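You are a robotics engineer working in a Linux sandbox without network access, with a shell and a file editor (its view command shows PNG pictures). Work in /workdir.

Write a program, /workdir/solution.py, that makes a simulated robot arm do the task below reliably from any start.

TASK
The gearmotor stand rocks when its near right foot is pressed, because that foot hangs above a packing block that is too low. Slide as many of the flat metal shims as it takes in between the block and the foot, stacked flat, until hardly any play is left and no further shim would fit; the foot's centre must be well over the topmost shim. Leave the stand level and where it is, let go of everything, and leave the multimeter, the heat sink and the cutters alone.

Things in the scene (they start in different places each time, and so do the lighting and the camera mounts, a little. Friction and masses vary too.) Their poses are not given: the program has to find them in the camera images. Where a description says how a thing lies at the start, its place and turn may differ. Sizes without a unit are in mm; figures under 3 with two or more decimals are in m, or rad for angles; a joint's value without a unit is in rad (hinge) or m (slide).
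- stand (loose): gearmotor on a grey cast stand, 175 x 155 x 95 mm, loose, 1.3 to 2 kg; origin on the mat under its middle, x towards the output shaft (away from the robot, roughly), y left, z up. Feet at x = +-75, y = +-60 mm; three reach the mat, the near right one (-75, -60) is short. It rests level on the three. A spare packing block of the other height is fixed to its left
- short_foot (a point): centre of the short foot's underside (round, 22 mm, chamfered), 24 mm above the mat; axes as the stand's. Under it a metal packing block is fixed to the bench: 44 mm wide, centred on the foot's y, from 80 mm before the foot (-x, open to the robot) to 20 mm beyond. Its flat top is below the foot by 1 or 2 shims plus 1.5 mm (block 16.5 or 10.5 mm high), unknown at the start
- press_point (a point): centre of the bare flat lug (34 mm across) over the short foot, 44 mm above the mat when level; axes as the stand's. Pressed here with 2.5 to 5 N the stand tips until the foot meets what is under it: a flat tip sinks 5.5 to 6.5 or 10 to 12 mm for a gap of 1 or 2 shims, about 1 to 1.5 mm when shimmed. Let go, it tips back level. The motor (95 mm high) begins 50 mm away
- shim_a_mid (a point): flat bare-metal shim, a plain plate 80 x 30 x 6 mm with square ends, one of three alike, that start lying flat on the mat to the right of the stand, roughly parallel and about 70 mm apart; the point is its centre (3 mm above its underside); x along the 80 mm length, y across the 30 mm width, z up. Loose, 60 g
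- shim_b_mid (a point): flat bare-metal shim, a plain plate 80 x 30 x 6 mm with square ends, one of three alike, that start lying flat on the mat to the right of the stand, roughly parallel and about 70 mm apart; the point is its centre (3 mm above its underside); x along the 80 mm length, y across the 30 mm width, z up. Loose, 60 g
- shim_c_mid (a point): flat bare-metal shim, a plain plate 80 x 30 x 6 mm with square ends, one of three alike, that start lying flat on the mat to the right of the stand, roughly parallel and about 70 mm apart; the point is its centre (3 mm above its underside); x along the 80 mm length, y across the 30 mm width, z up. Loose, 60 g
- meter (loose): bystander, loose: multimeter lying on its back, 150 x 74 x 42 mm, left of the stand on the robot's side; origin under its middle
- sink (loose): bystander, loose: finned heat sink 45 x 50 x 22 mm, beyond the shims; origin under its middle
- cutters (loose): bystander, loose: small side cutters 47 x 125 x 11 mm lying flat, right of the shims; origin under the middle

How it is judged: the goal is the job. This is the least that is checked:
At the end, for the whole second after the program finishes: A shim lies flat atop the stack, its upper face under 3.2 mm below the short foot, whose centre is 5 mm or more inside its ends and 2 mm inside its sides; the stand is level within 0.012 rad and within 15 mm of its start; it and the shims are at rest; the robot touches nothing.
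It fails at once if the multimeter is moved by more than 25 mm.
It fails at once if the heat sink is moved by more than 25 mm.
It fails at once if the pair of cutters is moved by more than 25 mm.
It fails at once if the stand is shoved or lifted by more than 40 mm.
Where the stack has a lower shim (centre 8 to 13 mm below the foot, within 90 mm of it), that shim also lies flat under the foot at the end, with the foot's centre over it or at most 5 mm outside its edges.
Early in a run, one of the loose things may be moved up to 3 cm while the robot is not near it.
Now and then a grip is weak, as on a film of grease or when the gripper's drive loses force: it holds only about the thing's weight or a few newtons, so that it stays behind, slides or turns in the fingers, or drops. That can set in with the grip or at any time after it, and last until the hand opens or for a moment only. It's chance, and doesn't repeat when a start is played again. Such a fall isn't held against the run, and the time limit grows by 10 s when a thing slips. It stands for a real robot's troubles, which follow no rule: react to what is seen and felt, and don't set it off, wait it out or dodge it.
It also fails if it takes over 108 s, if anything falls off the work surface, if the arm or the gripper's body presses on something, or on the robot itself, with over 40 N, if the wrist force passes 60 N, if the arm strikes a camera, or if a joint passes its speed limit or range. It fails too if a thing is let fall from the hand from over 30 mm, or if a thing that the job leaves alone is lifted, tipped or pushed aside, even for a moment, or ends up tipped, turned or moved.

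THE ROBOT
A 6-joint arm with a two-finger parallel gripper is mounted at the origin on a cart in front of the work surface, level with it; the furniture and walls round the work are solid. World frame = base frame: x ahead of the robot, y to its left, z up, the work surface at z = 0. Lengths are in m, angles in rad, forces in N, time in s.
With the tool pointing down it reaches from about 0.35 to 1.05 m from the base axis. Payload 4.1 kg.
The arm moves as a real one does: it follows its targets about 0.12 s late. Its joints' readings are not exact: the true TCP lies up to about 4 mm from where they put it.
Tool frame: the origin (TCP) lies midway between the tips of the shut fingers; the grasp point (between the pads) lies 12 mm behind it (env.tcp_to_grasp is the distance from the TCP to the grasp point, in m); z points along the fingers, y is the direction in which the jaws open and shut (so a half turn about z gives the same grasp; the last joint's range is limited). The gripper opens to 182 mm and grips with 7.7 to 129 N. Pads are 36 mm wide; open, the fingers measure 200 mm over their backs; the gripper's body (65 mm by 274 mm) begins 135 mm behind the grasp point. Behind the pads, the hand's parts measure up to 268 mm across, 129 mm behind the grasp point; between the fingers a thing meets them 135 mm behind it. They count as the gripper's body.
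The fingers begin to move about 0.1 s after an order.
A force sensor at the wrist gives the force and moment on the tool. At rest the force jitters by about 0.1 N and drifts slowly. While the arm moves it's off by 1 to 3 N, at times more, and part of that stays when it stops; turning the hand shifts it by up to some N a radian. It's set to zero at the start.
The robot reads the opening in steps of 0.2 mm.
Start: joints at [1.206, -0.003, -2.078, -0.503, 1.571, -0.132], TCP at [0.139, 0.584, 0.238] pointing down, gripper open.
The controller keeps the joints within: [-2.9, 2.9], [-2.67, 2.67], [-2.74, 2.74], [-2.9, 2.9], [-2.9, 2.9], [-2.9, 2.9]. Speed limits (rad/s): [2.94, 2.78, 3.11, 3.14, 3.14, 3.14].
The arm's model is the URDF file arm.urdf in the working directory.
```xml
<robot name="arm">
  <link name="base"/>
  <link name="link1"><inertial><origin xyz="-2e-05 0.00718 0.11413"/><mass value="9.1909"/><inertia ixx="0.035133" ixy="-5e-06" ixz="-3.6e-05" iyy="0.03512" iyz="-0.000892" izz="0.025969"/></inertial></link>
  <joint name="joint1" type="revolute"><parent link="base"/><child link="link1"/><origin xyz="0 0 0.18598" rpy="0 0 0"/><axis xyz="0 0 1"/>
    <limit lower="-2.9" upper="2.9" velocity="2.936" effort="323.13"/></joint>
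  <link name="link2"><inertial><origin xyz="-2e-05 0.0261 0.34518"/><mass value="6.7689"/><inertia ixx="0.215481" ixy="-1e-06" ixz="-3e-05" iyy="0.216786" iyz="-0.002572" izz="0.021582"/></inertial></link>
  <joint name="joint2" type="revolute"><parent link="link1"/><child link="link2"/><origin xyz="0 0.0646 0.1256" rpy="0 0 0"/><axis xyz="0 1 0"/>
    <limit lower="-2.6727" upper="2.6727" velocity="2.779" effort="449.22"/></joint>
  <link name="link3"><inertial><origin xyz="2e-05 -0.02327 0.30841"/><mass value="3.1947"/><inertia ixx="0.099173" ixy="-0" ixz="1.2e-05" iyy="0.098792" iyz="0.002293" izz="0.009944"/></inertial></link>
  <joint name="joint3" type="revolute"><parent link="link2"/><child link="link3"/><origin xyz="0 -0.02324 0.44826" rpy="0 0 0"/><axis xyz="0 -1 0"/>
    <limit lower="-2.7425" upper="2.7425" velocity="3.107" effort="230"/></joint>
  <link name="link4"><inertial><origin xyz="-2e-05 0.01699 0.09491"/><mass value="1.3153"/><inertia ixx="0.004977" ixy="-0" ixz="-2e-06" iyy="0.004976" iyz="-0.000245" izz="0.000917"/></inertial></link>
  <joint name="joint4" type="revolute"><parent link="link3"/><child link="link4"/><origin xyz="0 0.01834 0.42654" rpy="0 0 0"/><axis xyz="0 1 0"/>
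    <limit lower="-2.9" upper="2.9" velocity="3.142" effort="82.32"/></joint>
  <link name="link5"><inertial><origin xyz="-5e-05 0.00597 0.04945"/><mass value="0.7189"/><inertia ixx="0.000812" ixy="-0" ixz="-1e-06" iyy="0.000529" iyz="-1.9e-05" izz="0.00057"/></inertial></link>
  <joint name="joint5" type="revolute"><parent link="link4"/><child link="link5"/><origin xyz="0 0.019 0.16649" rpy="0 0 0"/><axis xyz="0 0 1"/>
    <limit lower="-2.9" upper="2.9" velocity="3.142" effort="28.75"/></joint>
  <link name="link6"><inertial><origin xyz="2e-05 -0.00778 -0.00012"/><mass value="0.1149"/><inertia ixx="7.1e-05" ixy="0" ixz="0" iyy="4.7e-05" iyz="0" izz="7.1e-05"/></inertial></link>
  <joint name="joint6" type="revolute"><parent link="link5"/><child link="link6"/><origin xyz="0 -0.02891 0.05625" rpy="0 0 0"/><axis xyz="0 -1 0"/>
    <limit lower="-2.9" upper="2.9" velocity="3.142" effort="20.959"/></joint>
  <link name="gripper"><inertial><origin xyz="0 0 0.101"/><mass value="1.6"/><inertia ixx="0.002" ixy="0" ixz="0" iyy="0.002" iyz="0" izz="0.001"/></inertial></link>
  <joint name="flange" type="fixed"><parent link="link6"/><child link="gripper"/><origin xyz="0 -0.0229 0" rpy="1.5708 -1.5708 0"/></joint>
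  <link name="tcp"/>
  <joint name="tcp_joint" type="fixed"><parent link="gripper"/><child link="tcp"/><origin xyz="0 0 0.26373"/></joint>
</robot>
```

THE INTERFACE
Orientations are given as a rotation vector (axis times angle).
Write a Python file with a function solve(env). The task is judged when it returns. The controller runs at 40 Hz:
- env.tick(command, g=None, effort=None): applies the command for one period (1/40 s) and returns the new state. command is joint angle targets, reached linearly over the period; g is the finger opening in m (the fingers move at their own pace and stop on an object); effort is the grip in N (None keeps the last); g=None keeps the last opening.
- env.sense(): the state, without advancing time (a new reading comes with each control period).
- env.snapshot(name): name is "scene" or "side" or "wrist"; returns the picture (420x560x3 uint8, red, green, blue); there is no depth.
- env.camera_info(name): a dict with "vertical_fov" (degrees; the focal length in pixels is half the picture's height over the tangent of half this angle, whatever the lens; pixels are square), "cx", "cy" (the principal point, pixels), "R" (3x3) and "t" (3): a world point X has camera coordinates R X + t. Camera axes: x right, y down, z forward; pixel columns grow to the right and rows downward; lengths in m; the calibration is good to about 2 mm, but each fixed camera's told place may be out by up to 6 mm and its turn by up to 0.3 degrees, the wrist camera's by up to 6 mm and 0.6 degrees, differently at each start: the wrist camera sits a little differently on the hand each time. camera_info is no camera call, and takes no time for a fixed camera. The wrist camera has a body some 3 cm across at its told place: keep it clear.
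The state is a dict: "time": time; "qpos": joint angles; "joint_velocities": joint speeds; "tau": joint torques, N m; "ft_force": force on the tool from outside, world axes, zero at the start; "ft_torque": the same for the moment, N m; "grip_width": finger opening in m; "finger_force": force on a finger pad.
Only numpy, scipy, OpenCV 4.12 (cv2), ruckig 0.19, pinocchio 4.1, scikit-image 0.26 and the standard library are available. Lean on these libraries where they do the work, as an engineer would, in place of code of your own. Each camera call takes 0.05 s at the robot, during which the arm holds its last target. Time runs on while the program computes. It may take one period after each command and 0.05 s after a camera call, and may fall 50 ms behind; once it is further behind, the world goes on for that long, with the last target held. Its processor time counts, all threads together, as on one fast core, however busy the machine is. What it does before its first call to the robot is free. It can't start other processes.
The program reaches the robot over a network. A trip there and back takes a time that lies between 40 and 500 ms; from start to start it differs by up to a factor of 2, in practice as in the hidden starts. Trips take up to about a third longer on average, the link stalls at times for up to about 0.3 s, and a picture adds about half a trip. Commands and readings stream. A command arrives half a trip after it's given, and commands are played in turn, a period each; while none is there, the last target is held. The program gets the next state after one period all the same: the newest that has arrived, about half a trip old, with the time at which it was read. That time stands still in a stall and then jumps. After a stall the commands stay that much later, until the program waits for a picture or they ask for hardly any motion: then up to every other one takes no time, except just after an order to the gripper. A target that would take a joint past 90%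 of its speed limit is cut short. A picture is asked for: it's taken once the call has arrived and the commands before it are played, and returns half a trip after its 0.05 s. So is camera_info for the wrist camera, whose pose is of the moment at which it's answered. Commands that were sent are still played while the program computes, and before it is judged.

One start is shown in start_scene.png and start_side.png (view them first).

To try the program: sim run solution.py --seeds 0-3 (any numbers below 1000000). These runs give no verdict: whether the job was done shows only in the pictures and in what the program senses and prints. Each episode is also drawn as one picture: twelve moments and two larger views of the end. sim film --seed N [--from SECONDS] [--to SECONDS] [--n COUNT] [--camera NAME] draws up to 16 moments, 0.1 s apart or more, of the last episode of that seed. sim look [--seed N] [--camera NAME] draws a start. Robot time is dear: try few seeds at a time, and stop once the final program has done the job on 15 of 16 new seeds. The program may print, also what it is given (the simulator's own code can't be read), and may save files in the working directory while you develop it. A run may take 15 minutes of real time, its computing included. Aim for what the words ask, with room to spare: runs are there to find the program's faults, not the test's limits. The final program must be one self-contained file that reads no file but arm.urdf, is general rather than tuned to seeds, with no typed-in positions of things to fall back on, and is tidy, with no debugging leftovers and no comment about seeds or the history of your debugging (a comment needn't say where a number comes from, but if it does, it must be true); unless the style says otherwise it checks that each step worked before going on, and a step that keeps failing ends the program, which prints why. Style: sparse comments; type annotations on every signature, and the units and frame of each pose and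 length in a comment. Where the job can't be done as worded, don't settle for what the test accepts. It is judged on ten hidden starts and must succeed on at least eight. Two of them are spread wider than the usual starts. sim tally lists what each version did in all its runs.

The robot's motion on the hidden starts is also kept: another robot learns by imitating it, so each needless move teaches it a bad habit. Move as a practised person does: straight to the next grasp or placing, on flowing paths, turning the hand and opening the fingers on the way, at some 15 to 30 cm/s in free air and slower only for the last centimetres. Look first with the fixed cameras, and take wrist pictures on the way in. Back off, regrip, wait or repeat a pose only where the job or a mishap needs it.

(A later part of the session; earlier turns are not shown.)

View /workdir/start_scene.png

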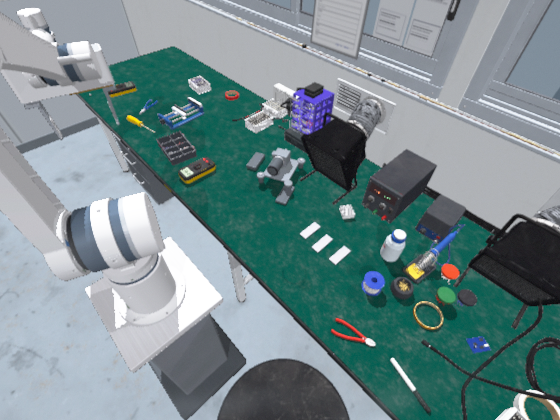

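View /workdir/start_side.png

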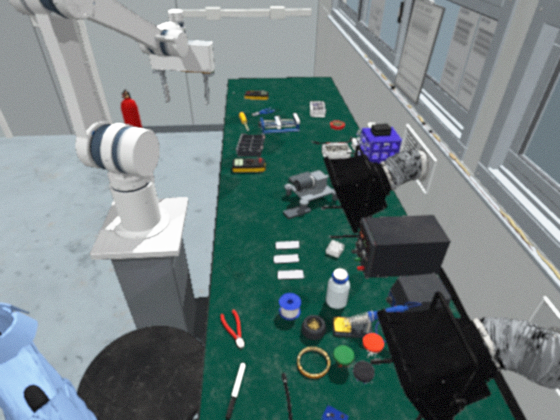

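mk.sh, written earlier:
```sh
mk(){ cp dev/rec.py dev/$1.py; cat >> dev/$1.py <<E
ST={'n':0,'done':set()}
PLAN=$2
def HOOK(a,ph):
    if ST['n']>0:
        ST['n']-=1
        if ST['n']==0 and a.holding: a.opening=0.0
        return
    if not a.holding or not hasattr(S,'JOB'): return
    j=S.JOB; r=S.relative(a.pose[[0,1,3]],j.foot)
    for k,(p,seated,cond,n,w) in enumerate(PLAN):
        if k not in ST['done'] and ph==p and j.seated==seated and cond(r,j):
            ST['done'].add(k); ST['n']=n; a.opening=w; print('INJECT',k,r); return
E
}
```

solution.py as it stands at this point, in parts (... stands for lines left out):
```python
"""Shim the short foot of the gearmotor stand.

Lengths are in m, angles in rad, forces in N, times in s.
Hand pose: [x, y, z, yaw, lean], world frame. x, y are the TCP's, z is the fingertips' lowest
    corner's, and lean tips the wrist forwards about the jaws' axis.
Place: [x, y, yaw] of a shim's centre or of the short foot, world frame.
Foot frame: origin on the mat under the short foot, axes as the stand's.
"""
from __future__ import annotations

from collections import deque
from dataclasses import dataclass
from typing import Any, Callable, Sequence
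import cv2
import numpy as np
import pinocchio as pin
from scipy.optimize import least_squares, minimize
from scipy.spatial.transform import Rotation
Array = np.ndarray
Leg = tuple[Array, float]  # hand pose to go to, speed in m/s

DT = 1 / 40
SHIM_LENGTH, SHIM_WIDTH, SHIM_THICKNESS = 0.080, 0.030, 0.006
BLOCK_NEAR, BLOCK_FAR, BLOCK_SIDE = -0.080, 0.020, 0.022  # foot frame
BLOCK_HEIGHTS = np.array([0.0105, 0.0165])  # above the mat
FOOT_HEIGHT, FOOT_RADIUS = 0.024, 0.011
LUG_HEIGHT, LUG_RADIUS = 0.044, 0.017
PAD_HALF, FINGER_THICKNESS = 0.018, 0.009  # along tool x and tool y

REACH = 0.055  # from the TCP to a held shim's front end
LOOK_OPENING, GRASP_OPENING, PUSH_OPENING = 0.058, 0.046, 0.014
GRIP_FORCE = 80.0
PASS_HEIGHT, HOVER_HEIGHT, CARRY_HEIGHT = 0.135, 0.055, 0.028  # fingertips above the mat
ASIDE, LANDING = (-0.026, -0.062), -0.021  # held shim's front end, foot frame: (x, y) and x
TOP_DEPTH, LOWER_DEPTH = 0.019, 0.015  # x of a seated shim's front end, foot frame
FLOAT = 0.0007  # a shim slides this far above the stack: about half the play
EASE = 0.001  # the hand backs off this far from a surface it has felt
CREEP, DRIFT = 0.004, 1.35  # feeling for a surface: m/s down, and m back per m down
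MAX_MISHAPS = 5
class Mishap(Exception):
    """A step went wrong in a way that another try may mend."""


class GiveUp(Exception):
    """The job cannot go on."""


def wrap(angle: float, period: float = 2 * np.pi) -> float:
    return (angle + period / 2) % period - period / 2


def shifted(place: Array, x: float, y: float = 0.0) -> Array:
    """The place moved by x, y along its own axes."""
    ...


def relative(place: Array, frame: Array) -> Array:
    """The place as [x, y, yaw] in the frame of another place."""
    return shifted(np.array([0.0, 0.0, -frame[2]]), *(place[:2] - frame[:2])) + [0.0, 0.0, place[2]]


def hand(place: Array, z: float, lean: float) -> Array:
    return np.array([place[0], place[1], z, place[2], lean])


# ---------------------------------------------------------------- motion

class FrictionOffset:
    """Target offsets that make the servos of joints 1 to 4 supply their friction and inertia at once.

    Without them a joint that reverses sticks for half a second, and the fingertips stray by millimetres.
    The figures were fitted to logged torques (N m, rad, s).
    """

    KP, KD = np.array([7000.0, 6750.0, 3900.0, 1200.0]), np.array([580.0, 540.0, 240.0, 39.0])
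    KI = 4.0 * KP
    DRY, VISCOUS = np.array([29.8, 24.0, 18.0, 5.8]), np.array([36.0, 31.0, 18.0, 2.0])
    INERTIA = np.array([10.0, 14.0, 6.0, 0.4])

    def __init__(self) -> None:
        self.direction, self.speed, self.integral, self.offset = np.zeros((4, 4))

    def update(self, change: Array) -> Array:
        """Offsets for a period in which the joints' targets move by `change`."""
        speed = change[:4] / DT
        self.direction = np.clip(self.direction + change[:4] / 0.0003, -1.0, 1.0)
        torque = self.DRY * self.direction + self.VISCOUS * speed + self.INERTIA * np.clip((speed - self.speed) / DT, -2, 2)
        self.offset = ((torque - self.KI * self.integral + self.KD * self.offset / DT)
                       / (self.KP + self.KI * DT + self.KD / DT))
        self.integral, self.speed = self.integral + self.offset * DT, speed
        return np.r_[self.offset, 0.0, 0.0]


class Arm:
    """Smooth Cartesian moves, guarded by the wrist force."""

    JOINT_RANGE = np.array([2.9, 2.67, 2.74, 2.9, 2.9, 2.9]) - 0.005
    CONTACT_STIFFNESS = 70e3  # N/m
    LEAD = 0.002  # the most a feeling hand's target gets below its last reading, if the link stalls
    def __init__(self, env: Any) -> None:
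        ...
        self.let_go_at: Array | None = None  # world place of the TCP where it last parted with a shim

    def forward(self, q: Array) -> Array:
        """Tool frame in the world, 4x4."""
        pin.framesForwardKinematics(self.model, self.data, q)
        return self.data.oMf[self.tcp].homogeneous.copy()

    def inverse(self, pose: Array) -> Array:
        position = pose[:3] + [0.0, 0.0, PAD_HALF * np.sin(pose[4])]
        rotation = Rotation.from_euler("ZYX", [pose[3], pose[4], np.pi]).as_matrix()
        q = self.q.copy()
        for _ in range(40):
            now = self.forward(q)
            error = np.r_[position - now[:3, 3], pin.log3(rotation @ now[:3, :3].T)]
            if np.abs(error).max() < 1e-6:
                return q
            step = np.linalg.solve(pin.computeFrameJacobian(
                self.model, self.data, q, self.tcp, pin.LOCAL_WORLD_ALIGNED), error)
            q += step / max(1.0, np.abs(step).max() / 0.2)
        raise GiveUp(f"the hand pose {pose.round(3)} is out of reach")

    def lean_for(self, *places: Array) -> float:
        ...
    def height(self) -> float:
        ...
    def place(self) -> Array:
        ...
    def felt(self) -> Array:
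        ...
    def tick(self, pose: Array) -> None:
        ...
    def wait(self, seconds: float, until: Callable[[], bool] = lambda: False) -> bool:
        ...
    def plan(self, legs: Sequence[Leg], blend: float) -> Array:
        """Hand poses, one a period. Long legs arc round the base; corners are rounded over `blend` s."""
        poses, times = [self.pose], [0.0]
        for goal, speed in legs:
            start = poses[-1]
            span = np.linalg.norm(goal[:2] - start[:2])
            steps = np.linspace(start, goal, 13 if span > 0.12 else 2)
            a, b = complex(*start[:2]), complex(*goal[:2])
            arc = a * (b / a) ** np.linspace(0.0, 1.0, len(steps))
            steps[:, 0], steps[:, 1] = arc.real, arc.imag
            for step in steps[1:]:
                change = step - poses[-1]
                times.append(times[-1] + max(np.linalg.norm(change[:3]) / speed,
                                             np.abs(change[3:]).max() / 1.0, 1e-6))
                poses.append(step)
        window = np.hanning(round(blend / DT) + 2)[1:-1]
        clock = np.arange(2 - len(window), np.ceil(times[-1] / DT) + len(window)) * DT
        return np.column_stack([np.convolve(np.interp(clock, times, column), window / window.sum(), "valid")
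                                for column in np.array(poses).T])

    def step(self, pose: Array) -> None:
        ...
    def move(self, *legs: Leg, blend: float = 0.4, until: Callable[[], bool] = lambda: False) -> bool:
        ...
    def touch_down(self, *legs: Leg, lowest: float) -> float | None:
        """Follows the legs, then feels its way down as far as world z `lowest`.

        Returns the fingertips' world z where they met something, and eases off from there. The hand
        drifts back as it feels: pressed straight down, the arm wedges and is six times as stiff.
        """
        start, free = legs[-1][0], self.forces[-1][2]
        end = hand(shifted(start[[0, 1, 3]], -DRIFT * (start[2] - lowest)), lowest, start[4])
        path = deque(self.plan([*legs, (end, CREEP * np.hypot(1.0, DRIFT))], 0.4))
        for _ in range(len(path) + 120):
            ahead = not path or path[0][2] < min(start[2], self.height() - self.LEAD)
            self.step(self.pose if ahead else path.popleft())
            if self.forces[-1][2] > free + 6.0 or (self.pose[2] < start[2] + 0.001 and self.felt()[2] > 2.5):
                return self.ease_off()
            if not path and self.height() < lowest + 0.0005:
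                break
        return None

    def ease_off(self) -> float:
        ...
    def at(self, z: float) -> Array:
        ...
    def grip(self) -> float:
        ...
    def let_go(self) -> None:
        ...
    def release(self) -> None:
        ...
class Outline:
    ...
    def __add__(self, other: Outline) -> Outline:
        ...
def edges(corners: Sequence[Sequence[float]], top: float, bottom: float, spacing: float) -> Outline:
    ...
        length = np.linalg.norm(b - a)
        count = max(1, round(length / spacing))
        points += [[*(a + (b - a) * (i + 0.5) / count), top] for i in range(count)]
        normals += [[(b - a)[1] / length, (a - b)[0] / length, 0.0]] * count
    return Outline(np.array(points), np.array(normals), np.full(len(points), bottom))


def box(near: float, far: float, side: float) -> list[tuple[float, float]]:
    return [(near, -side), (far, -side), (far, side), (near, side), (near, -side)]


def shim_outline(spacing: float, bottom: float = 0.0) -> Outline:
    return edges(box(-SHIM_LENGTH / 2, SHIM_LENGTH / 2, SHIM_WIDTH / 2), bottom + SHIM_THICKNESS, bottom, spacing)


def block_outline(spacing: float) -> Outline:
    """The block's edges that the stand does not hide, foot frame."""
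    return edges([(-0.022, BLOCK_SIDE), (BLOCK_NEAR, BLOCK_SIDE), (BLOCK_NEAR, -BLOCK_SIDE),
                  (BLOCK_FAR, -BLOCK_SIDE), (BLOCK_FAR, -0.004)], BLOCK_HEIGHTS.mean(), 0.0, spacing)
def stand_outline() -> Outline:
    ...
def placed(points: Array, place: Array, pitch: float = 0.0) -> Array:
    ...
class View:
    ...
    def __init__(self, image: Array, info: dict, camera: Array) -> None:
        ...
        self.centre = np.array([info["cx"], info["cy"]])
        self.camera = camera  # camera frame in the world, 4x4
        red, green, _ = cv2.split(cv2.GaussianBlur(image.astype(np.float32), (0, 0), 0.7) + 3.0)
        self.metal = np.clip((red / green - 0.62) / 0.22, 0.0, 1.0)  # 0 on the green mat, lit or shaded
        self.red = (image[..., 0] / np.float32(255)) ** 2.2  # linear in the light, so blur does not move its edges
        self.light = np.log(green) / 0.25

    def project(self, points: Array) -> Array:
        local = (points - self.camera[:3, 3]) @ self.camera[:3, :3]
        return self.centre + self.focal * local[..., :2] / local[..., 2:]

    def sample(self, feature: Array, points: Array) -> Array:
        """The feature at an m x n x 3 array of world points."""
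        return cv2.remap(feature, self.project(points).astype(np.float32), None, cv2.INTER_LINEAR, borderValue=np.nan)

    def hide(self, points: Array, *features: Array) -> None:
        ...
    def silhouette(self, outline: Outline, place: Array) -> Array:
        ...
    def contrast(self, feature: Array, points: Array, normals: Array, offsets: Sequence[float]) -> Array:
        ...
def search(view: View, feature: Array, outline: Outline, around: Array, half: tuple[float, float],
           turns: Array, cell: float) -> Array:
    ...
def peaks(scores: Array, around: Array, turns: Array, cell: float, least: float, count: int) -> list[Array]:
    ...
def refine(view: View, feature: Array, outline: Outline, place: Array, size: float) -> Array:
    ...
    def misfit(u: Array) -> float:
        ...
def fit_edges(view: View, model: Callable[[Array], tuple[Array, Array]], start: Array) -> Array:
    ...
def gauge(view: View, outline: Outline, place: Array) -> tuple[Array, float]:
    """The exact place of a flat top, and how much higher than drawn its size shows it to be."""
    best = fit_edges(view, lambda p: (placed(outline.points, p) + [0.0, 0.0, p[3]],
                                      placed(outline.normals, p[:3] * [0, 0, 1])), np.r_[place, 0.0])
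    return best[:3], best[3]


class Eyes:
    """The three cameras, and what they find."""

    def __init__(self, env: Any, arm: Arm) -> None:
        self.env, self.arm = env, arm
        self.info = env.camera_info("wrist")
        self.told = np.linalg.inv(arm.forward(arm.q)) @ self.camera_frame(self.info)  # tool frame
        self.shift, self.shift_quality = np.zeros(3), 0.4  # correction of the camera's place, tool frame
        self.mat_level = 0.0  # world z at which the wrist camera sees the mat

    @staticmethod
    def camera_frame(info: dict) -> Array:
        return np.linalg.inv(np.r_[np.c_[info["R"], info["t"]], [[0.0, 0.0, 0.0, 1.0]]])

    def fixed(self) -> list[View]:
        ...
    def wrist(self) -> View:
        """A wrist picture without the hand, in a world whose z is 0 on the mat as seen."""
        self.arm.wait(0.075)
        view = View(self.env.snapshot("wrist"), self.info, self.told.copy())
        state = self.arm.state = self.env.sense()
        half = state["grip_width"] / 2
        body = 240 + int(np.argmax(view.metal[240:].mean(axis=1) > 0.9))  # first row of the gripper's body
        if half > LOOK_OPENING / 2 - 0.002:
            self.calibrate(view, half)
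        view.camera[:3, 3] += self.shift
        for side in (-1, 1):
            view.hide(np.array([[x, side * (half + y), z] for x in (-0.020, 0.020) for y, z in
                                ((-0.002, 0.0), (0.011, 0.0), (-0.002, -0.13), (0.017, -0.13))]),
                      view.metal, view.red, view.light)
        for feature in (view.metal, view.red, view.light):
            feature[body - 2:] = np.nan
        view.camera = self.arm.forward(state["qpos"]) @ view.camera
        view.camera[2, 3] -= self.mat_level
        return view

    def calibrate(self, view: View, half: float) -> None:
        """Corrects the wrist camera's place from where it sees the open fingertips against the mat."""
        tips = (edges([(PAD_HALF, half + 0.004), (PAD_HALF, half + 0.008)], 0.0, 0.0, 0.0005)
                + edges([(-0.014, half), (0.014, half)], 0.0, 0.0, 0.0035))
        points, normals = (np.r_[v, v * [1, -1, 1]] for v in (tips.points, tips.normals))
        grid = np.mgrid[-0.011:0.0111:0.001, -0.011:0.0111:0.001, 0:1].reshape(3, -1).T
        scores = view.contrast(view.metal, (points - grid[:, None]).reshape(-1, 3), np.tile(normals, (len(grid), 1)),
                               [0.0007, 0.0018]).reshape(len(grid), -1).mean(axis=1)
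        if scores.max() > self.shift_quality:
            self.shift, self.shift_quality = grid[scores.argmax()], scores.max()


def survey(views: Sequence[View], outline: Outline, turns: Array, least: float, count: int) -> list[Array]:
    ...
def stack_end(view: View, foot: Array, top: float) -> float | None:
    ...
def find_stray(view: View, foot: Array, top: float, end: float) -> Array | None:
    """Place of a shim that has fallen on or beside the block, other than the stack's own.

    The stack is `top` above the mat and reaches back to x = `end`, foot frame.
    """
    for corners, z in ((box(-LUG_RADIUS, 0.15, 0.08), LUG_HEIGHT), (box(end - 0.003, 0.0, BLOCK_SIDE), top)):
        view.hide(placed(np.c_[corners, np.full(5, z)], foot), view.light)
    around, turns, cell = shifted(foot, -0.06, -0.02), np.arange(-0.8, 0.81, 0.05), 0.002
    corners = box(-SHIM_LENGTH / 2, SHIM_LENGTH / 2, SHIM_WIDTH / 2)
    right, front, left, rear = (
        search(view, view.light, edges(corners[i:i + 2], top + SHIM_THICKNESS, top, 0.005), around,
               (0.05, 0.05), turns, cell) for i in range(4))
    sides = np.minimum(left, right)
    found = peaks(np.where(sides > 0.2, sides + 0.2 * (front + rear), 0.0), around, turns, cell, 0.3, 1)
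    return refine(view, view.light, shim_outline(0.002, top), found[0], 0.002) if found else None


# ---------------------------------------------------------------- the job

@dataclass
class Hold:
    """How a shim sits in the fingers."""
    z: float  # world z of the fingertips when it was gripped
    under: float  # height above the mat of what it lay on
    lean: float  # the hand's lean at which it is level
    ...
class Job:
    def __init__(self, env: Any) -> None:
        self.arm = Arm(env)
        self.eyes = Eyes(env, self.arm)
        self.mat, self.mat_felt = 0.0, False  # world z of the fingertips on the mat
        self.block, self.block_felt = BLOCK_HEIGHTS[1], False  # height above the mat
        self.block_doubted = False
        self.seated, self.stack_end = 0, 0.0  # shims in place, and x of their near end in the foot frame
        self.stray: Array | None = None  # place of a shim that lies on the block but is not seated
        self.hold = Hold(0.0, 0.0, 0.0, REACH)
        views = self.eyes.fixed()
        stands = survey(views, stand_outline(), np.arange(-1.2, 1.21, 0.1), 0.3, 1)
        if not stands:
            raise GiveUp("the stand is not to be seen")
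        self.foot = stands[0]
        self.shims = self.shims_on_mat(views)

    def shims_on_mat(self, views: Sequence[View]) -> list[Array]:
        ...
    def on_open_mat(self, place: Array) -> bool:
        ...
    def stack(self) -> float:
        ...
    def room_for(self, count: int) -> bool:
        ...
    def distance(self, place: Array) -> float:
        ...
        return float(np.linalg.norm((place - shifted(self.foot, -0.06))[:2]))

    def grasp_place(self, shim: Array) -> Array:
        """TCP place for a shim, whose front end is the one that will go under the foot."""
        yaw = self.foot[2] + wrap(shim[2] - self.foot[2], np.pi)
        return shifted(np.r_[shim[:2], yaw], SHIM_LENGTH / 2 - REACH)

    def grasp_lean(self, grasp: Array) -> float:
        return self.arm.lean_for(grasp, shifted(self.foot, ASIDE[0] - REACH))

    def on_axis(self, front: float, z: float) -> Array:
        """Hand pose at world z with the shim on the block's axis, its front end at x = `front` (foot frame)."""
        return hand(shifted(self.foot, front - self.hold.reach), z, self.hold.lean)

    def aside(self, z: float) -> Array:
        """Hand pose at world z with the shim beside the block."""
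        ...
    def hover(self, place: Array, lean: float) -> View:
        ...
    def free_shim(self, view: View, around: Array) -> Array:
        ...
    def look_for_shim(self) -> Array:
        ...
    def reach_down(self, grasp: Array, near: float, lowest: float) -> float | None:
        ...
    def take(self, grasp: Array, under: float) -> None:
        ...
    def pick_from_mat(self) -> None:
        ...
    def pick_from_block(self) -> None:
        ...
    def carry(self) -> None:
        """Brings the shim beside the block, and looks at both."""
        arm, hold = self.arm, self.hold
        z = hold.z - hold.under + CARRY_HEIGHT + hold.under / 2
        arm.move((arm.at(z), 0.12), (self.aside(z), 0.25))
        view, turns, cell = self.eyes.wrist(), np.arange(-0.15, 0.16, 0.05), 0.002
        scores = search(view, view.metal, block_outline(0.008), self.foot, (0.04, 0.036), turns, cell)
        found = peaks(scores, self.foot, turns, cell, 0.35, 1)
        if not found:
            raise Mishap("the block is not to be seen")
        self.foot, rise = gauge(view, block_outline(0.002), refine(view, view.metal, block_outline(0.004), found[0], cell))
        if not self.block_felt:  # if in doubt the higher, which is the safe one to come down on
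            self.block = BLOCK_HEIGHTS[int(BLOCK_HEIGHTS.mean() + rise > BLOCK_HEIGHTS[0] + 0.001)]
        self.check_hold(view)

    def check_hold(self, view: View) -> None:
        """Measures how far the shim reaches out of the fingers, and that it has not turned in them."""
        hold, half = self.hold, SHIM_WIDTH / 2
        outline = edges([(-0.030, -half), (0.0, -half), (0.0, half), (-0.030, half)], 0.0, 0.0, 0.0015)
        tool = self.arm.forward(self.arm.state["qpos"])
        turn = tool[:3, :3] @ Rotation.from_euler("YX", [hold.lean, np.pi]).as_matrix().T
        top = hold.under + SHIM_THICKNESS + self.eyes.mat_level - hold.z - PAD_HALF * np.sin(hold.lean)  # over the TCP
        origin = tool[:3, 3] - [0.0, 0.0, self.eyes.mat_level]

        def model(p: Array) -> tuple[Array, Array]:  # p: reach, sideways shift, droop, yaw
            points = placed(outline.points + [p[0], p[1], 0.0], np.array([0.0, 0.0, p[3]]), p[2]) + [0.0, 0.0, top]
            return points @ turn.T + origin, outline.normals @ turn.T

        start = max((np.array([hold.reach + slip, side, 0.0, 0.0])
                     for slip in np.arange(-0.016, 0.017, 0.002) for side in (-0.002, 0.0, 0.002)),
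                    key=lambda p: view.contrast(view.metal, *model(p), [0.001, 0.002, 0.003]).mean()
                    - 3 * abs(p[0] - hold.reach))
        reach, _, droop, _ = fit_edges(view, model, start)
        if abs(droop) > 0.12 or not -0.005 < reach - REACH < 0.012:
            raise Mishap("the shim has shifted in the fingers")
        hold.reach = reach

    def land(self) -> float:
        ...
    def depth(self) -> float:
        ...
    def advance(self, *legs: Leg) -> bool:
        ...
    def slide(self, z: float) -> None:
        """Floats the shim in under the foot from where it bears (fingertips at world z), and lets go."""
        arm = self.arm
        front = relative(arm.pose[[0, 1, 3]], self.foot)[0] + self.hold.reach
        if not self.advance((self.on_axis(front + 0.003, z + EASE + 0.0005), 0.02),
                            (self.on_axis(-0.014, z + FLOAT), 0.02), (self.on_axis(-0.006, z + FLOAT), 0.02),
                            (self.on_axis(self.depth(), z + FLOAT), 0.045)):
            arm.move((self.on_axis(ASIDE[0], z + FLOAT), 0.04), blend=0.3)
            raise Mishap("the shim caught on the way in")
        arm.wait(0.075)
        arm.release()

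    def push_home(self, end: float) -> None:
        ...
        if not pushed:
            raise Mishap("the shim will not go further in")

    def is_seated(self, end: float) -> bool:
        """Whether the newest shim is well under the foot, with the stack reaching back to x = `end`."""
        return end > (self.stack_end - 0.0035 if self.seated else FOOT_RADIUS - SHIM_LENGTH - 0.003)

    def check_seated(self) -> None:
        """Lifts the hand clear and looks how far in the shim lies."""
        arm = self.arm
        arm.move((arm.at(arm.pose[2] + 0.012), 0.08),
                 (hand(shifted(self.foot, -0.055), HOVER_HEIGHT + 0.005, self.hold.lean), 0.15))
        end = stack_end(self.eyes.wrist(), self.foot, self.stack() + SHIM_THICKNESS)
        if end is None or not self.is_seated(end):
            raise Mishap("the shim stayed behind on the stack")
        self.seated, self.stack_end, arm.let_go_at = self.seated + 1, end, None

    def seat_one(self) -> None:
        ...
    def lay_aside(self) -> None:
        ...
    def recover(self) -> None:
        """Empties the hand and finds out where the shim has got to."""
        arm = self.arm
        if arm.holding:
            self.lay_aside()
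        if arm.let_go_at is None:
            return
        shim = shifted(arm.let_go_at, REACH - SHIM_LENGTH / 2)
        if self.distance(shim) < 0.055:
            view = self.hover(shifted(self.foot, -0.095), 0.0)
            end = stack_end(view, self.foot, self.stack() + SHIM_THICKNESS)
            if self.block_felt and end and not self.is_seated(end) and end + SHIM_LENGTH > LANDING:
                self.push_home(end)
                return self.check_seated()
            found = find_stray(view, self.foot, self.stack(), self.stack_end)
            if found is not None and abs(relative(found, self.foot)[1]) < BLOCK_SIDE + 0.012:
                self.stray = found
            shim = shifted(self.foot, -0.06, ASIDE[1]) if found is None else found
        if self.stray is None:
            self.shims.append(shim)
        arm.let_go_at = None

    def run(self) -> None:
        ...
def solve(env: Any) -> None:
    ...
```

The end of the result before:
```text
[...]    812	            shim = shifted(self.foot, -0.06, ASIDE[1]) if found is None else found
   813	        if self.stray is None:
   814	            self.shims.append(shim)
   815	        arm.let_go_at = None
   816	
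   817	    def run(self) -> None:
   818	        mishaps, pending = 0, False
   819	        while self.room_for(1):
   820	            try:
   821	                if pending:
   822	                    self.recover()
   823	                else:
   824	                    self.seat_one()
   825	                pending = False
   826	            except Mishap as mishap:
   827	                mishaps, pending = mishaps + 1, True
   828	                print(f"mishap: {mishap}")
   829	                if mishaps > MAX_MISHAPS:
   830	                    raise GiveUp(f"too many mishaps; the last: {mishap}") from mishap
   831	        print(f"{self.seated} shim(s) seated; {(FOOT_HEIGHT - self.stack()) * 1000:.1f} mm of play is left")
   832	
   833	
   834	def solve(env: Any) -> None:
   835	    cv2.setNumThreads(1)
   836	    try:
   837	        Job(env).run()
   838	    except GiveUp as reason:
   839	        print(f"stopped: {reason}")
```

```bash
cd /workdir; python - <<'E'
s=open('solution.py').read()
def rep(a,b):
    global s
    assert s.count(a)==1,(s.count(a),a); s=s.replace(a,b)
def between(a,b,new):
    global s
    i=s.index(a); j=s.index(b,i); s=s[:i]+new+s[j:]
rep("PAD_HALF, FINGER_THICKNESS = 0.018, 0.009  # along tool x and tool y","PAD_HALF = 0.018  # half a finger's width, along tool x")
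rep("def wrap(angle: float, period: float = 2 * np.pi)","def wrap(angle: float, period: float)")
rep('''        torque = self.DRY * self.direction + self.VISCOUS * speed + self.INERTIA * np.clip((speed - self.speed) / DT, -2, 2)
''','''        acceleration = np.clip((speed - self.speed) / DT, -2.0, 2.0)
        torque = self.DRY * self.direction + self.VISCOUS * speed + self.INERTIA * acceleration
''')
rep("np.abs(change[3:]).max() / 1.0,","np.abs(change[3:]).max() / self.TURN_RATE,")
rep("    CONTACT_STIFFNESS = 70e3","    TURN_RATE = 1.0  # rad/s\n    CONTACT_STIFFNESS = 70e3")
rep("is six times as stiff","is several times as stiff")
rep('''    def inverse(self, pose: Array) -> Array:
''','''    def inverse(self, pose: Array) -> Array:
        """Joint angles for a hand pose."""
''')
rep('''def hand(place: Array, z: float, lean: float) -> Array:
''','''def hand(place: Array, z: float, lean: float) -> Array:
    """Hand pose with the TCP over a place and the fingertips at world z."""
''')
rep("Place: [x, y, yaw] of a shim's centre or of the short foot, world frame.","Place: [x, y, yaw] of a shim's centre, the TCP or the short foot; world frame unless another is named.")
rep('''    def on_axis(''','''    def front(self) -> float:
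        """x of the held shim's front end, foot frame."""
        return relative(self.arm.pose[[0, 1, 3]], self.foot)[0] + self.hold.reach

    def on_axis(''')
rep('''        front = relative(arm.pose[[0, 1, 3]], self.foot)[0] + self.hold.reach
''','')
rep("self.on_axis(front + 0.003,","self.on_axis(self.front() + 0.003,")
rep('''        arm.move((arm.at(z), 0.12), (self.aside(z), 0.25))
''','''        if hold.under and self.front() > LANDING:  # taken from the block: draw it clear of the lug first
            arm.move((hand(shifted(arm.place(), ASIDE[0] - self.front()), arm.pose[2] + FLOAT, hold.lean), 0.03))
        arm.move((arm.at(z), 0.12), (self.aside(z), 0.25))
''')
rep('''        self.foot, rise = gauge(view, block_outline(0.002), refine(view, view.metal, block_outline(0.004), found[0], cell))
''','''        foot = refine(view, view.metal, block_outline(0.004), found[0], cell)
        self.foot, rise = gauge(view, block_outline(0.002), foot)
''')
rep('''        reach, _, droop, _ = fit''','''        points, normals = model(start)
        if (view.sample(view.metal, (points - 0.004 * normals)[None]) < 0.5).mean() > 0.3:
            raise Mishap("the shim is not to be seen in the fingers")
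        reach, _, droop, _ = fit''')
rep('''        arm.wait(0.075)
        arm.release()
''','''        arm.wait(0.075)
        arm.release()
        self.slid_in = True
''')
rep('''        self.block_doubted = False
''','''        self.block_doubted = False
        self.slid_in = False  # a shim has been let go under the foot, but not yet seen there
''')
rep('''        self.seated, self.stack_end, arm.let_go_at = self.seated + 1, end, None
''','''        self.count_seated(end)
''')
rep('''    def check_seated(self)''','''    def count_seated(self, end: float) -> None:
        """Counts the newest shim, with the stack reaching back to x = `end` (foot frame)."""
        self.seated, self.stack_end = self.seated + 1, end
        self.slid_in, self.arm.let_go_at = False, None

    def check_seated(self)''')
rep('reaching back to x = `end`."""\n        return end >','reaching back to x = `end` (foot frame)."""\n        return end >')
between("            if self.block_felt and end and","            found = find_stray",'''            if self.slid_in and end is not None and end + SHIM_LENGTH > LANDING:
                if self.is_seated(end):
                    self.count_seated(end)
                else:
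                    self.push_home(end)
                    self.check_seated()
                return
            self.slid_in = False
''')
rep('''        self.shims = self.shims_on_mat(views)
''','''        self.shims = self.shims_on_mat(views)  # places of the loose shims
''')
rep("        self.foot = stands[0]\n","        self.foot = stands[0]  # place of the short foot\n")
rep('''def box(near: float, far: float, side: float) -> list[tuple[float, float]]:
''','''def box(near: float, far: float, side: float) -> list[tuple[float, float]]:
    """Closed chain of corners from x = `near` to `far` and y = -`side` to `side`, in a thing's own frame."""
''')
rep('''def shim_outline(spacing: float, bottom: float = 0.0) -> Outline:
    return edges(box(-SHIM_LENGTH / 2, SHIM_LENGTH / 2, SHIM_WIDTH / 2), bottom + SHIM_THICKNESS, bottom, spacing)''','''def shim_outline(spacing: float, bottom: float = 0.0) -> Outline:
    """A shim lying `bottom` above the mat, about its centre."""
    return edges(box(-SHIM_LENGTH / 2, SHIM_LENGTH / 2, SHIM_WIDTH / 2), bottom + SHIM_THICKNESS, bottom, spacing)''')
rep('''    def project(self, points: Array) -> Array:
''','''    def project(self, points: Array) -> Array:
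        """Pixels of world points."""
''')
rep('''    def camera_frame(info: dict) -> Array:
''','''    def camera_frame(info: dict) -> Array:
        """Camera frame in the world, 4x4."""
''')
rep('''open fingertips against the mat."""''','''fingertips, at tool y = +-`half`."""''')
rep('''    def grasp_lean(self, grasp: Array) -> float:
''','''    def grasp_lean(self, grasp: Array) -> float:
        """A lean that suits both this TCP place and the block, so that the shim stays level."""
''')
rep("@ self.camera_frame(self.info)  # tool frame","@ self.camera_frame(self.info)  # camera in the tool frame")
rep("# height above the mat\n        self.block_doubted","# its height above the mat\n        self.block_doubted")
open('solution.py','w').write(s)
E
sed -n 290,600p solution.py; awk 'length>120{print FILENAME": "FNR}' solution.py
```

```text
        length = np.linalg.norm(b - a)
        count = max(1, round(length / spacing))
        points += [[*(a + (b - a) * (i + 0.5) / count), top] for i in range(count)]
        normals += [[(b - a)[1] / length, (a - b)[0] / length, 0.0]] * count
    return Outline(np.array(points), np.array(normals), np.full(len(points), bottom))


def box(near: float, far: float, side: float) -> list[tuple[float, float]]:
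    """Closed chain of corners from x = `near` to `far` and y = -`side` to `side`, in a thing's own frame."""
    return [(near, -side), (far, -side), (far, side), (near, side), (near, -side)]


def shim_outline(spacing: float, bottom: float = 0.0) -> Outline:
    """A shim lying `bottom` above the mat, about its centre."""
    return edges(box(-SHIM_LENGTH / 2, SHIM_LENGTH / 2, SHIM_WIDTH / 2), bottom + SHIM_THICKNESS, bottom, spacing)


def block_outline(spacing: float) -> Outline:
    """The block's edges that the stand does not hide, foot frame."""
    return edges([(-0.022, BLOCK_SIDE), (BLOCK_NEAR, BLOCK_SIDE), (BLOCK_NEAR, -BLOCK_SIDE),
                  (BLOCK_FAR, -BLOCK_SIDE), (BLOCK_FAR, -0.004)], BLOCK_HEIGHTS.mean(), 0.0, spacing)


def stand_outline() -> Outline:
    """The block, the base plate's near and right edges and two lugs, foot frame."""
    outline = block_outline(0.012)
    for chain in ([(0.005, 0.100), (0.005, 0.025)], [(0.030, 0.004), (0.125, 0.004)]):
        outline += edges(chain, LUG_HEIGHT - 0.002, 0.030, 0.012)
    for x, y, first, last in ((0.150, 0.0, -0.5, 1.2), (0.0, 0.120, 1.2, 3.4)):
        turn = np.linspace(first, last, 5)
        outline += edges(np.c_[x + LUG_RADIUS * np.cos(turn), y + LUG_RADIUS * np.sin(turn)],
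                         LUG_HEIGHT, 0.030, 0.012)
    return outline


def placed(points: Array, place: Array, pitch: float = 0.0) -> Array:
    """World coordinates of points given in the frame of a place, pitched about its y axis."""
    return points @ pin.rpy.rpyToMatrix(0.0, pitch, place[2]).T + [place[0], place[1], 0.0]


class View:
    """A picture with its camera. Its feature maps are NaN where they tell nothing."""

    def __init__(self, image: Array, info: dict, camera: Array) -> None:
        self.focal = image.shape[0] / 2 / np.tan(np.radians(info["vertical_fov"]) / 2)
        self.centre = np.array([info["cx"], info["cy"]])
        self.camera = camera  # camera frame in the world, 4x4
        red, green, _ = cv2.split(cv2.GaussianBlur(image.astype(np.float32), (0, 0), 0.7) + 3.0)
        self.metal = np.clip((red / green - 0.62) / 0.22, 0.0, 1.0)  # 0 on the green mat, lit or shaded
        self.red = (image[..., 0] / np.float32(255)) ** 2.2  # linear in the light, so blur does not move its edges
        self.light = np.log(green) / 0.25

    def project(self, points: Array) -> Array:
        """Pixels of world points."""
        local = (points - self.camera[:3, 3]) @ self.camera[:3, :3]
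        return self.centre + self.focal * local[..., :2] / local[..., 2:]

    def sample(self, feature: Array, points: Array) -> Array:
        """The feature at an m x n x 3 array of world points."""
        return cv2.remap(feature, self.project(points).astype(np.float32), None, cv2.INTER_LINEAR, borderValue=np.nan)

    def hide(self, points: Array, *features: Array) -> None:
        """Blanks the convex hull of world points."""
        for feature in features:
            cv2.fillConvexPoly(feature, cv2.convexHull(self.project(points).round().astype(np.int32)), np.nan)

    def silhouette(self, outline: Outline, place: Array) -> Array:
        """The outline's points, taken to the lower edge where this camera sees a side face."""
        eye = relative(np.r_[self.camera[:2, 3], 0.0], place)
        facing = ((eye - outline.points) * outline.normals).sum(axis=1) > 0
        return np.c_[outline.points[:, :2], np.where(facing, outline.bottoms, outline.points[:, 2])]

    def contrast(self, feature: Array, points: Array, normals: Array, offsets: Sequence[float]) -> Array:
        """For each world point, how far the feature is higher inside the edge than outside, -1 to 1."""
        across = np.array(offsets)[:, None, None] * normals
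        step = self.sample(feature, points - across) - self.sample(feature, points + across)
        return np.where(np.isnan(step), 0.0, np.clip(step, -1.0, 1.0)).mean(axis=0)


def search(view: View, feature: Array, outline: Outline, around: Array, half: tuple[float, float],
           turns: Array, cell: float) -> Array:
    """Mean edge contrast of the outline, [turn, x, y], on a grid in the frame of the place `around`."""
    margin = int(np.abs(outline.points[:, :2]).max() * 1.45 / cell) + 3
    rows, columns = (2 * round(h / cell) + 1 for h in half)
    x, y = np.meshgrid(*((np.arange(n + 2 * margin) - n // 2 - margin) * cell for n in (rows, columns)), indexing="ij")
    layers = {z: view.sample(feature, placed(np.dstack([x, y, np.full_like(x, z)]), around))
              for z in set(outline.points[:, 2])}
    scores = np.zeros((len(turns), rows, columns), np.float32)
    for score, turn in zip(scores, turns):
        sides = [np.round(placed(outline.points + k * cell * outline.normals, np.array([0.0, 0.0, turn]))[:, :2]
                          / cell).astype(int) + margin for k in (-1.5, 1.5)]
        for z, (i, j), (k, m) in zip(outline.points[:, 2], *sides):
            step = layers[z][i:i + rows, j:j + columns] - layers[z][k:k + rows, m:m + columns]
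            score += cv2.patchNaNs(np.clip(step, -1.0, 1.0), 0.0)
    return scores / len(outline.points)


def peaks(scores: Array, around: Array, turns: Array, cell: float, least: float, count: int) -> list[Array]:
    """The best separate places of a search."""
    best, found = scores.max(axis=0), []
    while len(found) < count and best.max() > least:
        i, j = np.unravel_index(best.argmax(), best.shape)
        found.append(shifted(around, (i - best.shape[0] // 2) * cell, (j - best.shape[1] // 2) * cell)
                     + [0.0, 0.0, turns[scores[:, i, j].argmax()]])
        cv2.circle(best, (int(j), int(i)), round(0.028 / cell), 0.0, -1)
    return found


def refine(view: View, feature: Array, outline: Outline, place: Array, size: float) -> Array:
    """The place, within about `size`, at which the outline fits best."""
    points = view.silhouette(outline, place)
    steps, offsets = size * np.array([0.5, 0.5, 10.0]), size * np.array([0.25, 0.6, 1.0, 1.4])

    def misfit(u: Array) -> float:
        p = place + u * steps
        return -view.contrast(feature, placed(points, p), placed(outline.normals, p * [0, 0, 1]), offsets).mean()

    return place + steps * minimize(misfit, np.zeros(3), method="Nelder-Mead", options={
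        "initial_simplex": np.eye(4, 3, -1), "xatol": 0.1, "fatol": 1.0, "maxfev": 120}).x


def fit_edges(view: View, model: Callable[[Array], tuple[Array, Array]], start: Array) -> Array:
    """Parameters that fit a bright top to its sub-pixel edges, or `start` if too few are seen.

    `model` gives world points and normals for a parameter vector.
    """
    best, across = start, np.linspace(-0.0025, 0.0025, 21)[:, None, None]
    for _ in range(2):
        points, normals = model(best)
        profile = view.sample(view.red, points + across * normals)
        inner, outer = profile[:3].mean(axis=0), profile[-3:].mean(axis=0)
        good = np.isfinite(profile).all(axis=0) & (inner > 1.5 * outer + 0.005)
        if good.sum() < 12:
            return start
        level = (profile[:, good] - outer[good]) / (inner - outer)[good]
        offset = (np.clip((level - 0.3) / 0.4, 0.0, 1.0).sum(axis=0) - 10.5) * 0.00025
        seen = view.project(points[good] + offset[:, None] * normals[good])
        outward = view.project(points[good] + 0.001 * normals[good]) - view.project(points[good])
        outward /= np.linalg.norm(outward, axis=1, keepdims=True)
        best = least_squares(lambda p: np.r_[((view.project(model(p)[0][good]) - seen) * outward).sum(axis=1), p - start],
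                             best, loss="soft_l1", f_scale=0.2, x_scale="jac", max_nfev=12).x
    return best


def gauge(view: View, outline: Outline, place: Array) -> tuple[Array, float]:
    """The exact place of a flat top, and how much higher than drawn its size shows it to be."""
    best = fit_edges(view, lambda p: (placed(outline.points, p) + [0.0, 0.0, p[3]],
                                      placed(outline.normals, p[:3] * [0, 0, 1])), np.r_[place, 0.0])
    return best[:3], best[3]


class Eyes:
    """The three cameras, and what they find."""

    def __init__(self, env: Any, arm: Arm) -> None:
        self.env, self.arm = env, arm
        self.info = env.camera_info("wrist")
        self.told = np.linalg.inv(arm.forward(arm.q)) @ self.camera_frame(self.info)  # camera in the tool frame
        self.shift, self.shift_quality = np.zeros(3), 0.4  # correction of the camera's place, tool frame
        self.mat_level = 0.0  # world z at which the wrist camera sees the mat

    @staticmethod
    def camera_frame(info: dict) -> Array:
        """Camera frame in the world, 4x4."""
        return np.linalg.inv(np.r_[np.c_[info["R"], info["t"]], [[0.0, 0.0, 0.0, 1.0]]])

    def fixed(self) -> list[View]:
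        infos = {name: self.env.camera_info(name) for name in ("scene", "side")}
        return [View(self.env.snapshot(name), info, self.camera_frame(info)) for name, info in infos.items()]

    def wrist(self) -> View:
        """A wrist picture without the hand, in a world whose z is 0 on the mat as seen."""
        self.arm.wait(0.075)
        view = View(self.env.snapshot("wrist"), self.info, self.told.copy())
        state = self.arm.state = self.env.sense()
        half = state["grip_width"] / 2
        body = 240 + int(np.argmax(view.metal[240:].mean(axis=1) > 0.9))  # first row of the gripper's body
        if half > LOOK_OPENING / 2 - 0.002:
            self.calibrate(view, half)
        view.camera[:3, 3] += self.shift
        for side in (-1, 1):
            view.hide(np.array([[x, side * (half + y), z] for x in (-0.020, 0.020) for y, z in
                                ((-0.002, 0.0), (0.011, 0.0), (-0.002, -0.13), (0.017, -0.13))]),
                      view.metal, view.red, view.light)
        for feature in (view.metal, view.red, view.light):
            feature[body - 2:] = np.nan
        view.camera = self.arm.forward(state["qpos"]) @ view.camera
        view.camera[2, 3] -= self.mat_level
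        return view

    def calibrate(self, view: View, half: float) -> None:
        """Corrects the wrist camera's place from where it sees the fingertips, at tool y = +-`half`."""
        tips = (edges([(PAD_HALF, half + 0.004), (PAD_HALF, half + 0.008)], 0.0, 0.0, 0.0005)
                + edges([(-0.014, half), (0.014, half)], 0.0, 0.0, 0.0035))
        points, normals = (np.r_[v, v * [1, -1, 1]] for v in (tips.points, tips.normals))
        grid = np.mgrid[-0.011:0.0111:0.001, -0.011:0.0111:0.001, 0:1].reshape(3, -1).T
        scores = view.contrast(view.metal, (points - grid[:, None]).reshape(-1, 3), np.tile(normals, (len(grid), 1)),
                               [0.0007, 0.0018]).reshape(len(grid), -1).mean(axis=1)
        if scores.max() > self.shift_quality:
            self.shift, self.shift_quality = grid[scores.argmax()], scores.max()


def survey(views: Sequence[View], outline: Outline, turns: Array, least: float, count: int) -> list[Array]:
    """Places of a thing anywhere in the arm's reach on the bench, from the fixed cameras."""
    around, half, cell = np.array([0.58, 0.0, 0.0]), (0.28, 0.48), 0.005
    scores = np.mean([search(view, view.metal, outline, around, half, turns, cell) for view in views], axis=0)
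    return [np.mean([refine(view, view.metal, outline, place, 0.006) for view in views], axis=0)
            for place in peaks(scores, around, turns, cell, least, count)]


def stack_end(view: View, foot: Array, top: float) -> float | None:
    """x (foot frame) to which shims `top` above the mat reach back along the block; None if none is there.

    It follows their side edges, which a shadow across the block does not mimic as it does an end.
    """
    x = np.arange(-0.028, -0.115, -0.001)
    evidence = []
    for middle in np.arange(-0.004, 0.0041, 0.001):
        sides = [view.contrast(view.light, placed(np.c_[x, np.full_like(x, middle + side * SHIM_WIDTH / 2),
                                                        np.full_like(x, top)], foot),
                               placed(np.array([0.0, side, 0.0]), foot * [0, 0, 1]), [0.0015, 0.0022])
                 for side in (-1, 1)]
        evidence.append(np.cumsum(np.clip(sides, 0.0, 1.0).mean(axis=0) - 0.42))
    best = max(evidence, key=np.max)
    return float(x[best.argmax()]) if best.max() > 3.0 else None


def find_stray(view: View, foot: Array, top: float, end: float) -> Array | None:
    """Place of a shim that has fallen on or beside the block, other than the stack's own.

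    The stack is `top` above the mat and reaches back to x = `end`, foot frame.
    """
    for corners, z in ((box(-LUG_RADIUS, 0.15, 0.08), LUG_HEIGHT), (box(end - 0.003, 0.0, BLOCK_SIDE), top)):
        view.hide(placed(np.c_[corners, np.full(5, z)], foot), view.light)
    around, turns, cell = shifted(foot, -0.06, -0.02), np.arange(-0.8, 0.81, 0.05), 0.002
    corners = box(-SHIM_LENGTH / 2, SHIM_LENGTH / 2, SHIM_WIDTH / 2)
    right, front, left, rear = (
        search(view, view.light, edges(corners[i:i + 2], top + SHIM_THICKNESS, top, 0.005), around,
               (0.05, 0.05), turns, cell) for i in range(4))
    sides = np.minimum(left, right)
    found = peaks(np.where(sides > 0.2, sides + 0.2 * (front + rear), 0.0), around, turns, cell, 0.3, 1)
    return refine(view, view.light, shim_outline(0.002, top), found[0], 0.002) if found else None


# ---------------------------------------------------------------- the job

@dataclass
class Hold:
    """How a shim sits in the fingers."""
    z: float  # world z of the fingertips when it was gripped
    under: float  # height above the mat of what it lay on
    lean: float  # the hand's lean at which it is level
    reach: float  # from the TCP to its front end


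class Job:
    def __init__(self, env: Any) -> None:
        self.arm = Arm(env)
        self.eyes = Eyes(env, self.arm)
        self.mat, self.mat_felt = 0.0, False  # world z of the fingertips on the mat
        self.block, self.block_felt = BLOCK_HEIGHTS[1], False  # its height above the mat
        self.block_doubted = False
        self.slid_in = False  # a shim has been let go under the foot, but not yet seen there
        self.seated, self.stack_end = 0, 0.0  # shims in place, and x of their near end in the foot frame
        self.stray: Array | None = None  # place of a shim that lies on the block but is not seated
        self.hold = Hold(0.0, 0.0, 0.0, REACH)
        views = self.eyes.fixed()
        stands = survey(views, stand_outline(), np.arange(-1.2, 1.21, 0.1), 0.3, 1)
        if not stands:
            raise GiveUp("the stand is not to be seen")
        self.foot = stands[0]  # place of the short foot
        self.shims = self.shims_on_mat(views)  # places of the loose shims

    def shims_on_mat(self, views: Sequence[View]) -> list[Array]:
        found = survey(views, shim_outline(0.01), np.arange(-1.5, 1.6, 0.15), 0.55, 6)
        return [place for place in found if self.on_open_mat(place)][:3 - self.seated]

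    def on_open_mat(self, place: Array) -> bool:
        """Whether a place is right of the stand or before the block, as a loose shim's is."""
        x, y, _ = relative(place, self.foot)
        return y < -0.035 or (x < BLOCK_NEAR - 0.035 and y < 0.08)

    def stack(self) -> float:
        """Height of the stack's top above the mat."""
        return BLOCK_HEIGHTS[np.abs(BLOCK_HEIGHTS - self.block).argmin()] + self.seated * SHIM_THICKNESS

    def room_for(self, count: int) -> bool:
        return self.stack() + count * SHIM_THICKNESS < FOOT_HEIGHT

    def distance(self, place: Array) -> float:
        """From a place to the open end of the block."""
        return float(np.linalg.norm((place - shifted(self.foot, -0.06))[:2]))

    def grasp_place(self, shim: Array) -> Array:
        """TCP place for a shim, whose front end is the one that will go under the foot."""
        yaw = self.foot[2] + wrap(shim[2] - self.foot[2], np.pi)
        return shifted(np.r_[shim[:2], yaw], SHIM_LENGTH / 2 - REACH)

    def grasp_lean(self, grasp: Array) -> float:
        """A lean that suits both this TCP place and the block, so that the shim stays level."""
        return self.arm.lean_for(grasp, shifted(self.foot, ASIDE[0] - REACH))

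    def front(self) -> float:
        """x of the held shim's front end, foot frame."""
        return relative(self.arm.pose[[0, 1, 3]], self.foot)[0] + self.hold.reach

    def on_axis(self, front: float, z: float) -> Array:
        """Hand pose at world z with the shim on the block's axis, its front end at x = `front` (foot frame)."""
        return hand(shifted(self.foot, front - self.hold.reach), z, self.hold.lean)

    def aside(self, z: float) -> Array:
solution.py: 429
```

```bash
cd /workdir; python - <<'E'
s=open('solution.py').read()
def rep(a,b):
    global s
    assert s.count(a)==1,(s.count(a),a); s=s.replace(a,b)
rep('''        best = least_squares(lambda p: np.r_[((view.project(model(p)[0][good]) - seen) * outward).sum(axis=1), p - start],
                             best, loss="soft_l1", f_scale=0.2, x_scale="jac", max_nfev=12).x''','''        best = least_squares(
            lambda p: np.r_[((view.project(model(p)[0][good]) - seen) * outward).sum(axis=1), p - start],
            best, loss="soft_l1", f_scale=0.2, x_scale="jac", max_nfev=12).x''')
rep('''    return best[:3], best[3]
''','''    return (best[:3], best[3]) if np.abs(best[:2] - place[:2]).max() < 0.004 else (place, 0.0)
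''')
rep('''"""Places of a thing anywhere in the arm's reach on the bench, from the fixed cameras."""''','''"""Places of a thing on the bench before the robot, from the fixed cameras."""''')
rep('''(0.28, 0.48), 0.005
''','''(0.28, 0.48), 0.005  # the area searched, world frame
''')
rep('''on a grid in the frame of the place `around`."""''','''on a grid of +-`half` in the frame of `around`."""''')
rep('''            view.hide(np.array([[x, side''','''            view.hide(np.array([[x, side''')
rep('''        for side in (-1, 1):
            view.hide(''','''        for side in (-1, 1):  # the fingers, tool frame
            view.hide(''')
rep('''0:1].reshape(3, -1).T
        beside''','''0:1].reshape(3, -1).T  # TCP place's frame
        beside''')
open('solution.py','w').write(s)
E
. dev/mk.sh
mk injA "[('slide',0,lambda r,j:r[0]>-0.066,40,0.033),('land',1,lambda r,j:r[1]>-0.012,3,0.034)]"
mk injB "[('carry',0,lambda r,j:r[1]>-0.15,2,0.0312)]"
for f in injA injB; do cat >> dev/$f.py <<'E'
_solve=solve
def solve(env):
    _solve(env); j=S.JOB; a=j.arm; a.opening=0.0; p=S.shifted(j.foot,-0.004); z=j.mat+0.044
    a.move((S.hand(p,z+0.015,0),0.1),(S.hand(p,z+0.002,0),0.03)); a.wait(0.6); f0=a.state['ft_force'][2]; out=[]
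    for i in range(400):
        a.tick(S.hand(S.shifted(p,-i*0.00005),z+0.002-i*0.00005,0)); f=a.state['ft_force'][2]-f0; out.append((1e3*(a.height()-z),f))
        if f>9: break
    a.move((a.at(z+0.02),0.05)); o=np.array(out); k=np.argmax(o[:,1]>1.0)
    print('press: first contact %.1f mm, hard stop %.1f mm'%(o[k,0],o[-1,0]), o[k::4].round(1).tolist())
E
done
sim run dev/injA.py --seeds 10 & sim run dev/injB.py --seeds 9; wait; cd dev; python t1.py | cut -c1-110
```

```text
seed 9: ran (25.38 s, 0.12 s of it while the program computed)
  peaks (forces smoothed over 0.04 s; joint_speed as a share of its limit): {'wrist_N': 13.38, 'joint_speed': 0.25}
  printed:
    INJECT 0 [-0.1334 -0.1477 -0.2326]
    mishap: the shim slipped out of the fingers
    1 shim(s) seated; 1.5 mm of play is left
    tag 97c2 t 18.5417
    press: first contact 0.1 mm, hard stop -1.3 mm [[0.1, 2.2], [0.1, 3.5], [-0.0, 2.7], [-0.1, 2.4], [-0.2, 2.9], [-0.3, 3.4], [-0.8, 3.7], [-1.2, 4.9], [-1.2, 5.2], [-1.2, 5.9], [-1.2, 6.8], [-1.3, 7.9], [-1.3, 8.7]]
seed 9 drawn, picture: /workdir/pics/film_36_9.png
1 run
seed 10: ran (53.2 s, 0.12 s of it while the program computed)
  peaks (forces smoothed over 0.04 s; joint_speed as a share of its limit): {'wrist_N': 38.39, 'joint_speed': 0.2}
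  printed:
    INJECT 0 [-0.0658 -0.     -0.    ]
    mishap: the shim stayed behind on the stack
    INJECT 1 [-0.0793 -0.0092  0.0002]
    mishap: the shim slipped out of the fingers
    mishap: the shim has shifted in the fingers
    2 shim(s) seated; 1.5 mm of play is left
    tag 31c5 t 46.525
    press: first contact -0.4 mm, hard stop -1.8 mm [[-0.4, 1.4], [-0.4, 3.0], [-0.6, 2.7], [-0.8, 2.4], [-1.1, 2.3], [-1.4, 2.3], [-1.6, 3.4], [-1.7, 5.0], [-1.7, 6.8], [-1.8, 8.6]]
seed 10 drawn, picture: /workdir/pics/film_37_10.png
1 run
0 [ 0.53   0.121 -0.099] [0.68  0.336 0.322 0.32 ] [0.794 0.791 0.781 0.53  0.524] 0.10 0.05 lean 0.0 0.0 [0.0
1 [0.548 0.203 0.531] [0.757 0.379 0.36  0.328] [0.807 0.761 0.752 0.663 0.487] 0.09 0.04 lean 0.0 0.0 [0.0, 0
2 [ 0.491  0.151 -0.415] [0.799 0.334 0.333 0.326] [0.731 0.725 0.719 0.502 0.461] 0.08 0.05 lean 0.0 0.04 [0.
3 [0.636 0.075 0.188] [0.587 0.34  0.316 0.286] [0.779 0.745 0.738 0.51  0.497] 0.09 0.05 lean 0.0 0.0 [0.0, 0
4 [0.549 0.246 0.237] [0.744 0.329 0.312 0.304] [0.816 0.796 0.78  0.513 0.508] 0.08 0.04 lean 0.0 0.0 [0.0, 0
5 [0.551 0.229 0.151] [0.778 0.357 0.357 0.351] [0.767 0.761 0.742 0.545 0.488] 0.09 0.05 lean 0.0 0.0 [0.0, 0
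6 [ 0.446  0.166 -0.279] [0.794 0.34  0.323 0.315] [0.848 0.846 0.792 0.606 0.513] 0.08 0.04 lean 0.02 0.16 [0
7 [ 0.446  0.148 -0.276] [0.707 0.377 0.366 0.313] [0.759 0.748 0.7   0.52  0.52 ] 0.08 0.04 lean 0.06 0.16 [0
8 [0.48  0.156 0.028] [0.612 0.316 0.28  0.279] [0.748 0.747 0.724 0.518 0.462] 0.08 0.04 lean 0.0 0.04 [0.0, 
9 [0.586 0.172 0.462] [0.759 0.343 0.334 0.333] [0.83  0.82  0.807 0.497 0.469] 0.08 0.04 lean 0.0 0.0 [0.0, 0
10 [ 0.537  0.178 -0.446] [0.751 0.377 0.35  0.332] [0.791 0.739 0.738 0.618 0.457] 0.08 0.04 lean 0.0 0.0 [0.
11 [ 0.456  0.073 -0.155] [0.738 0.33  0.317 0.302] [0.732 0.717 0.688 0.494 0.491] 0.08 0.05 lean 0.1 0.16 [0
```

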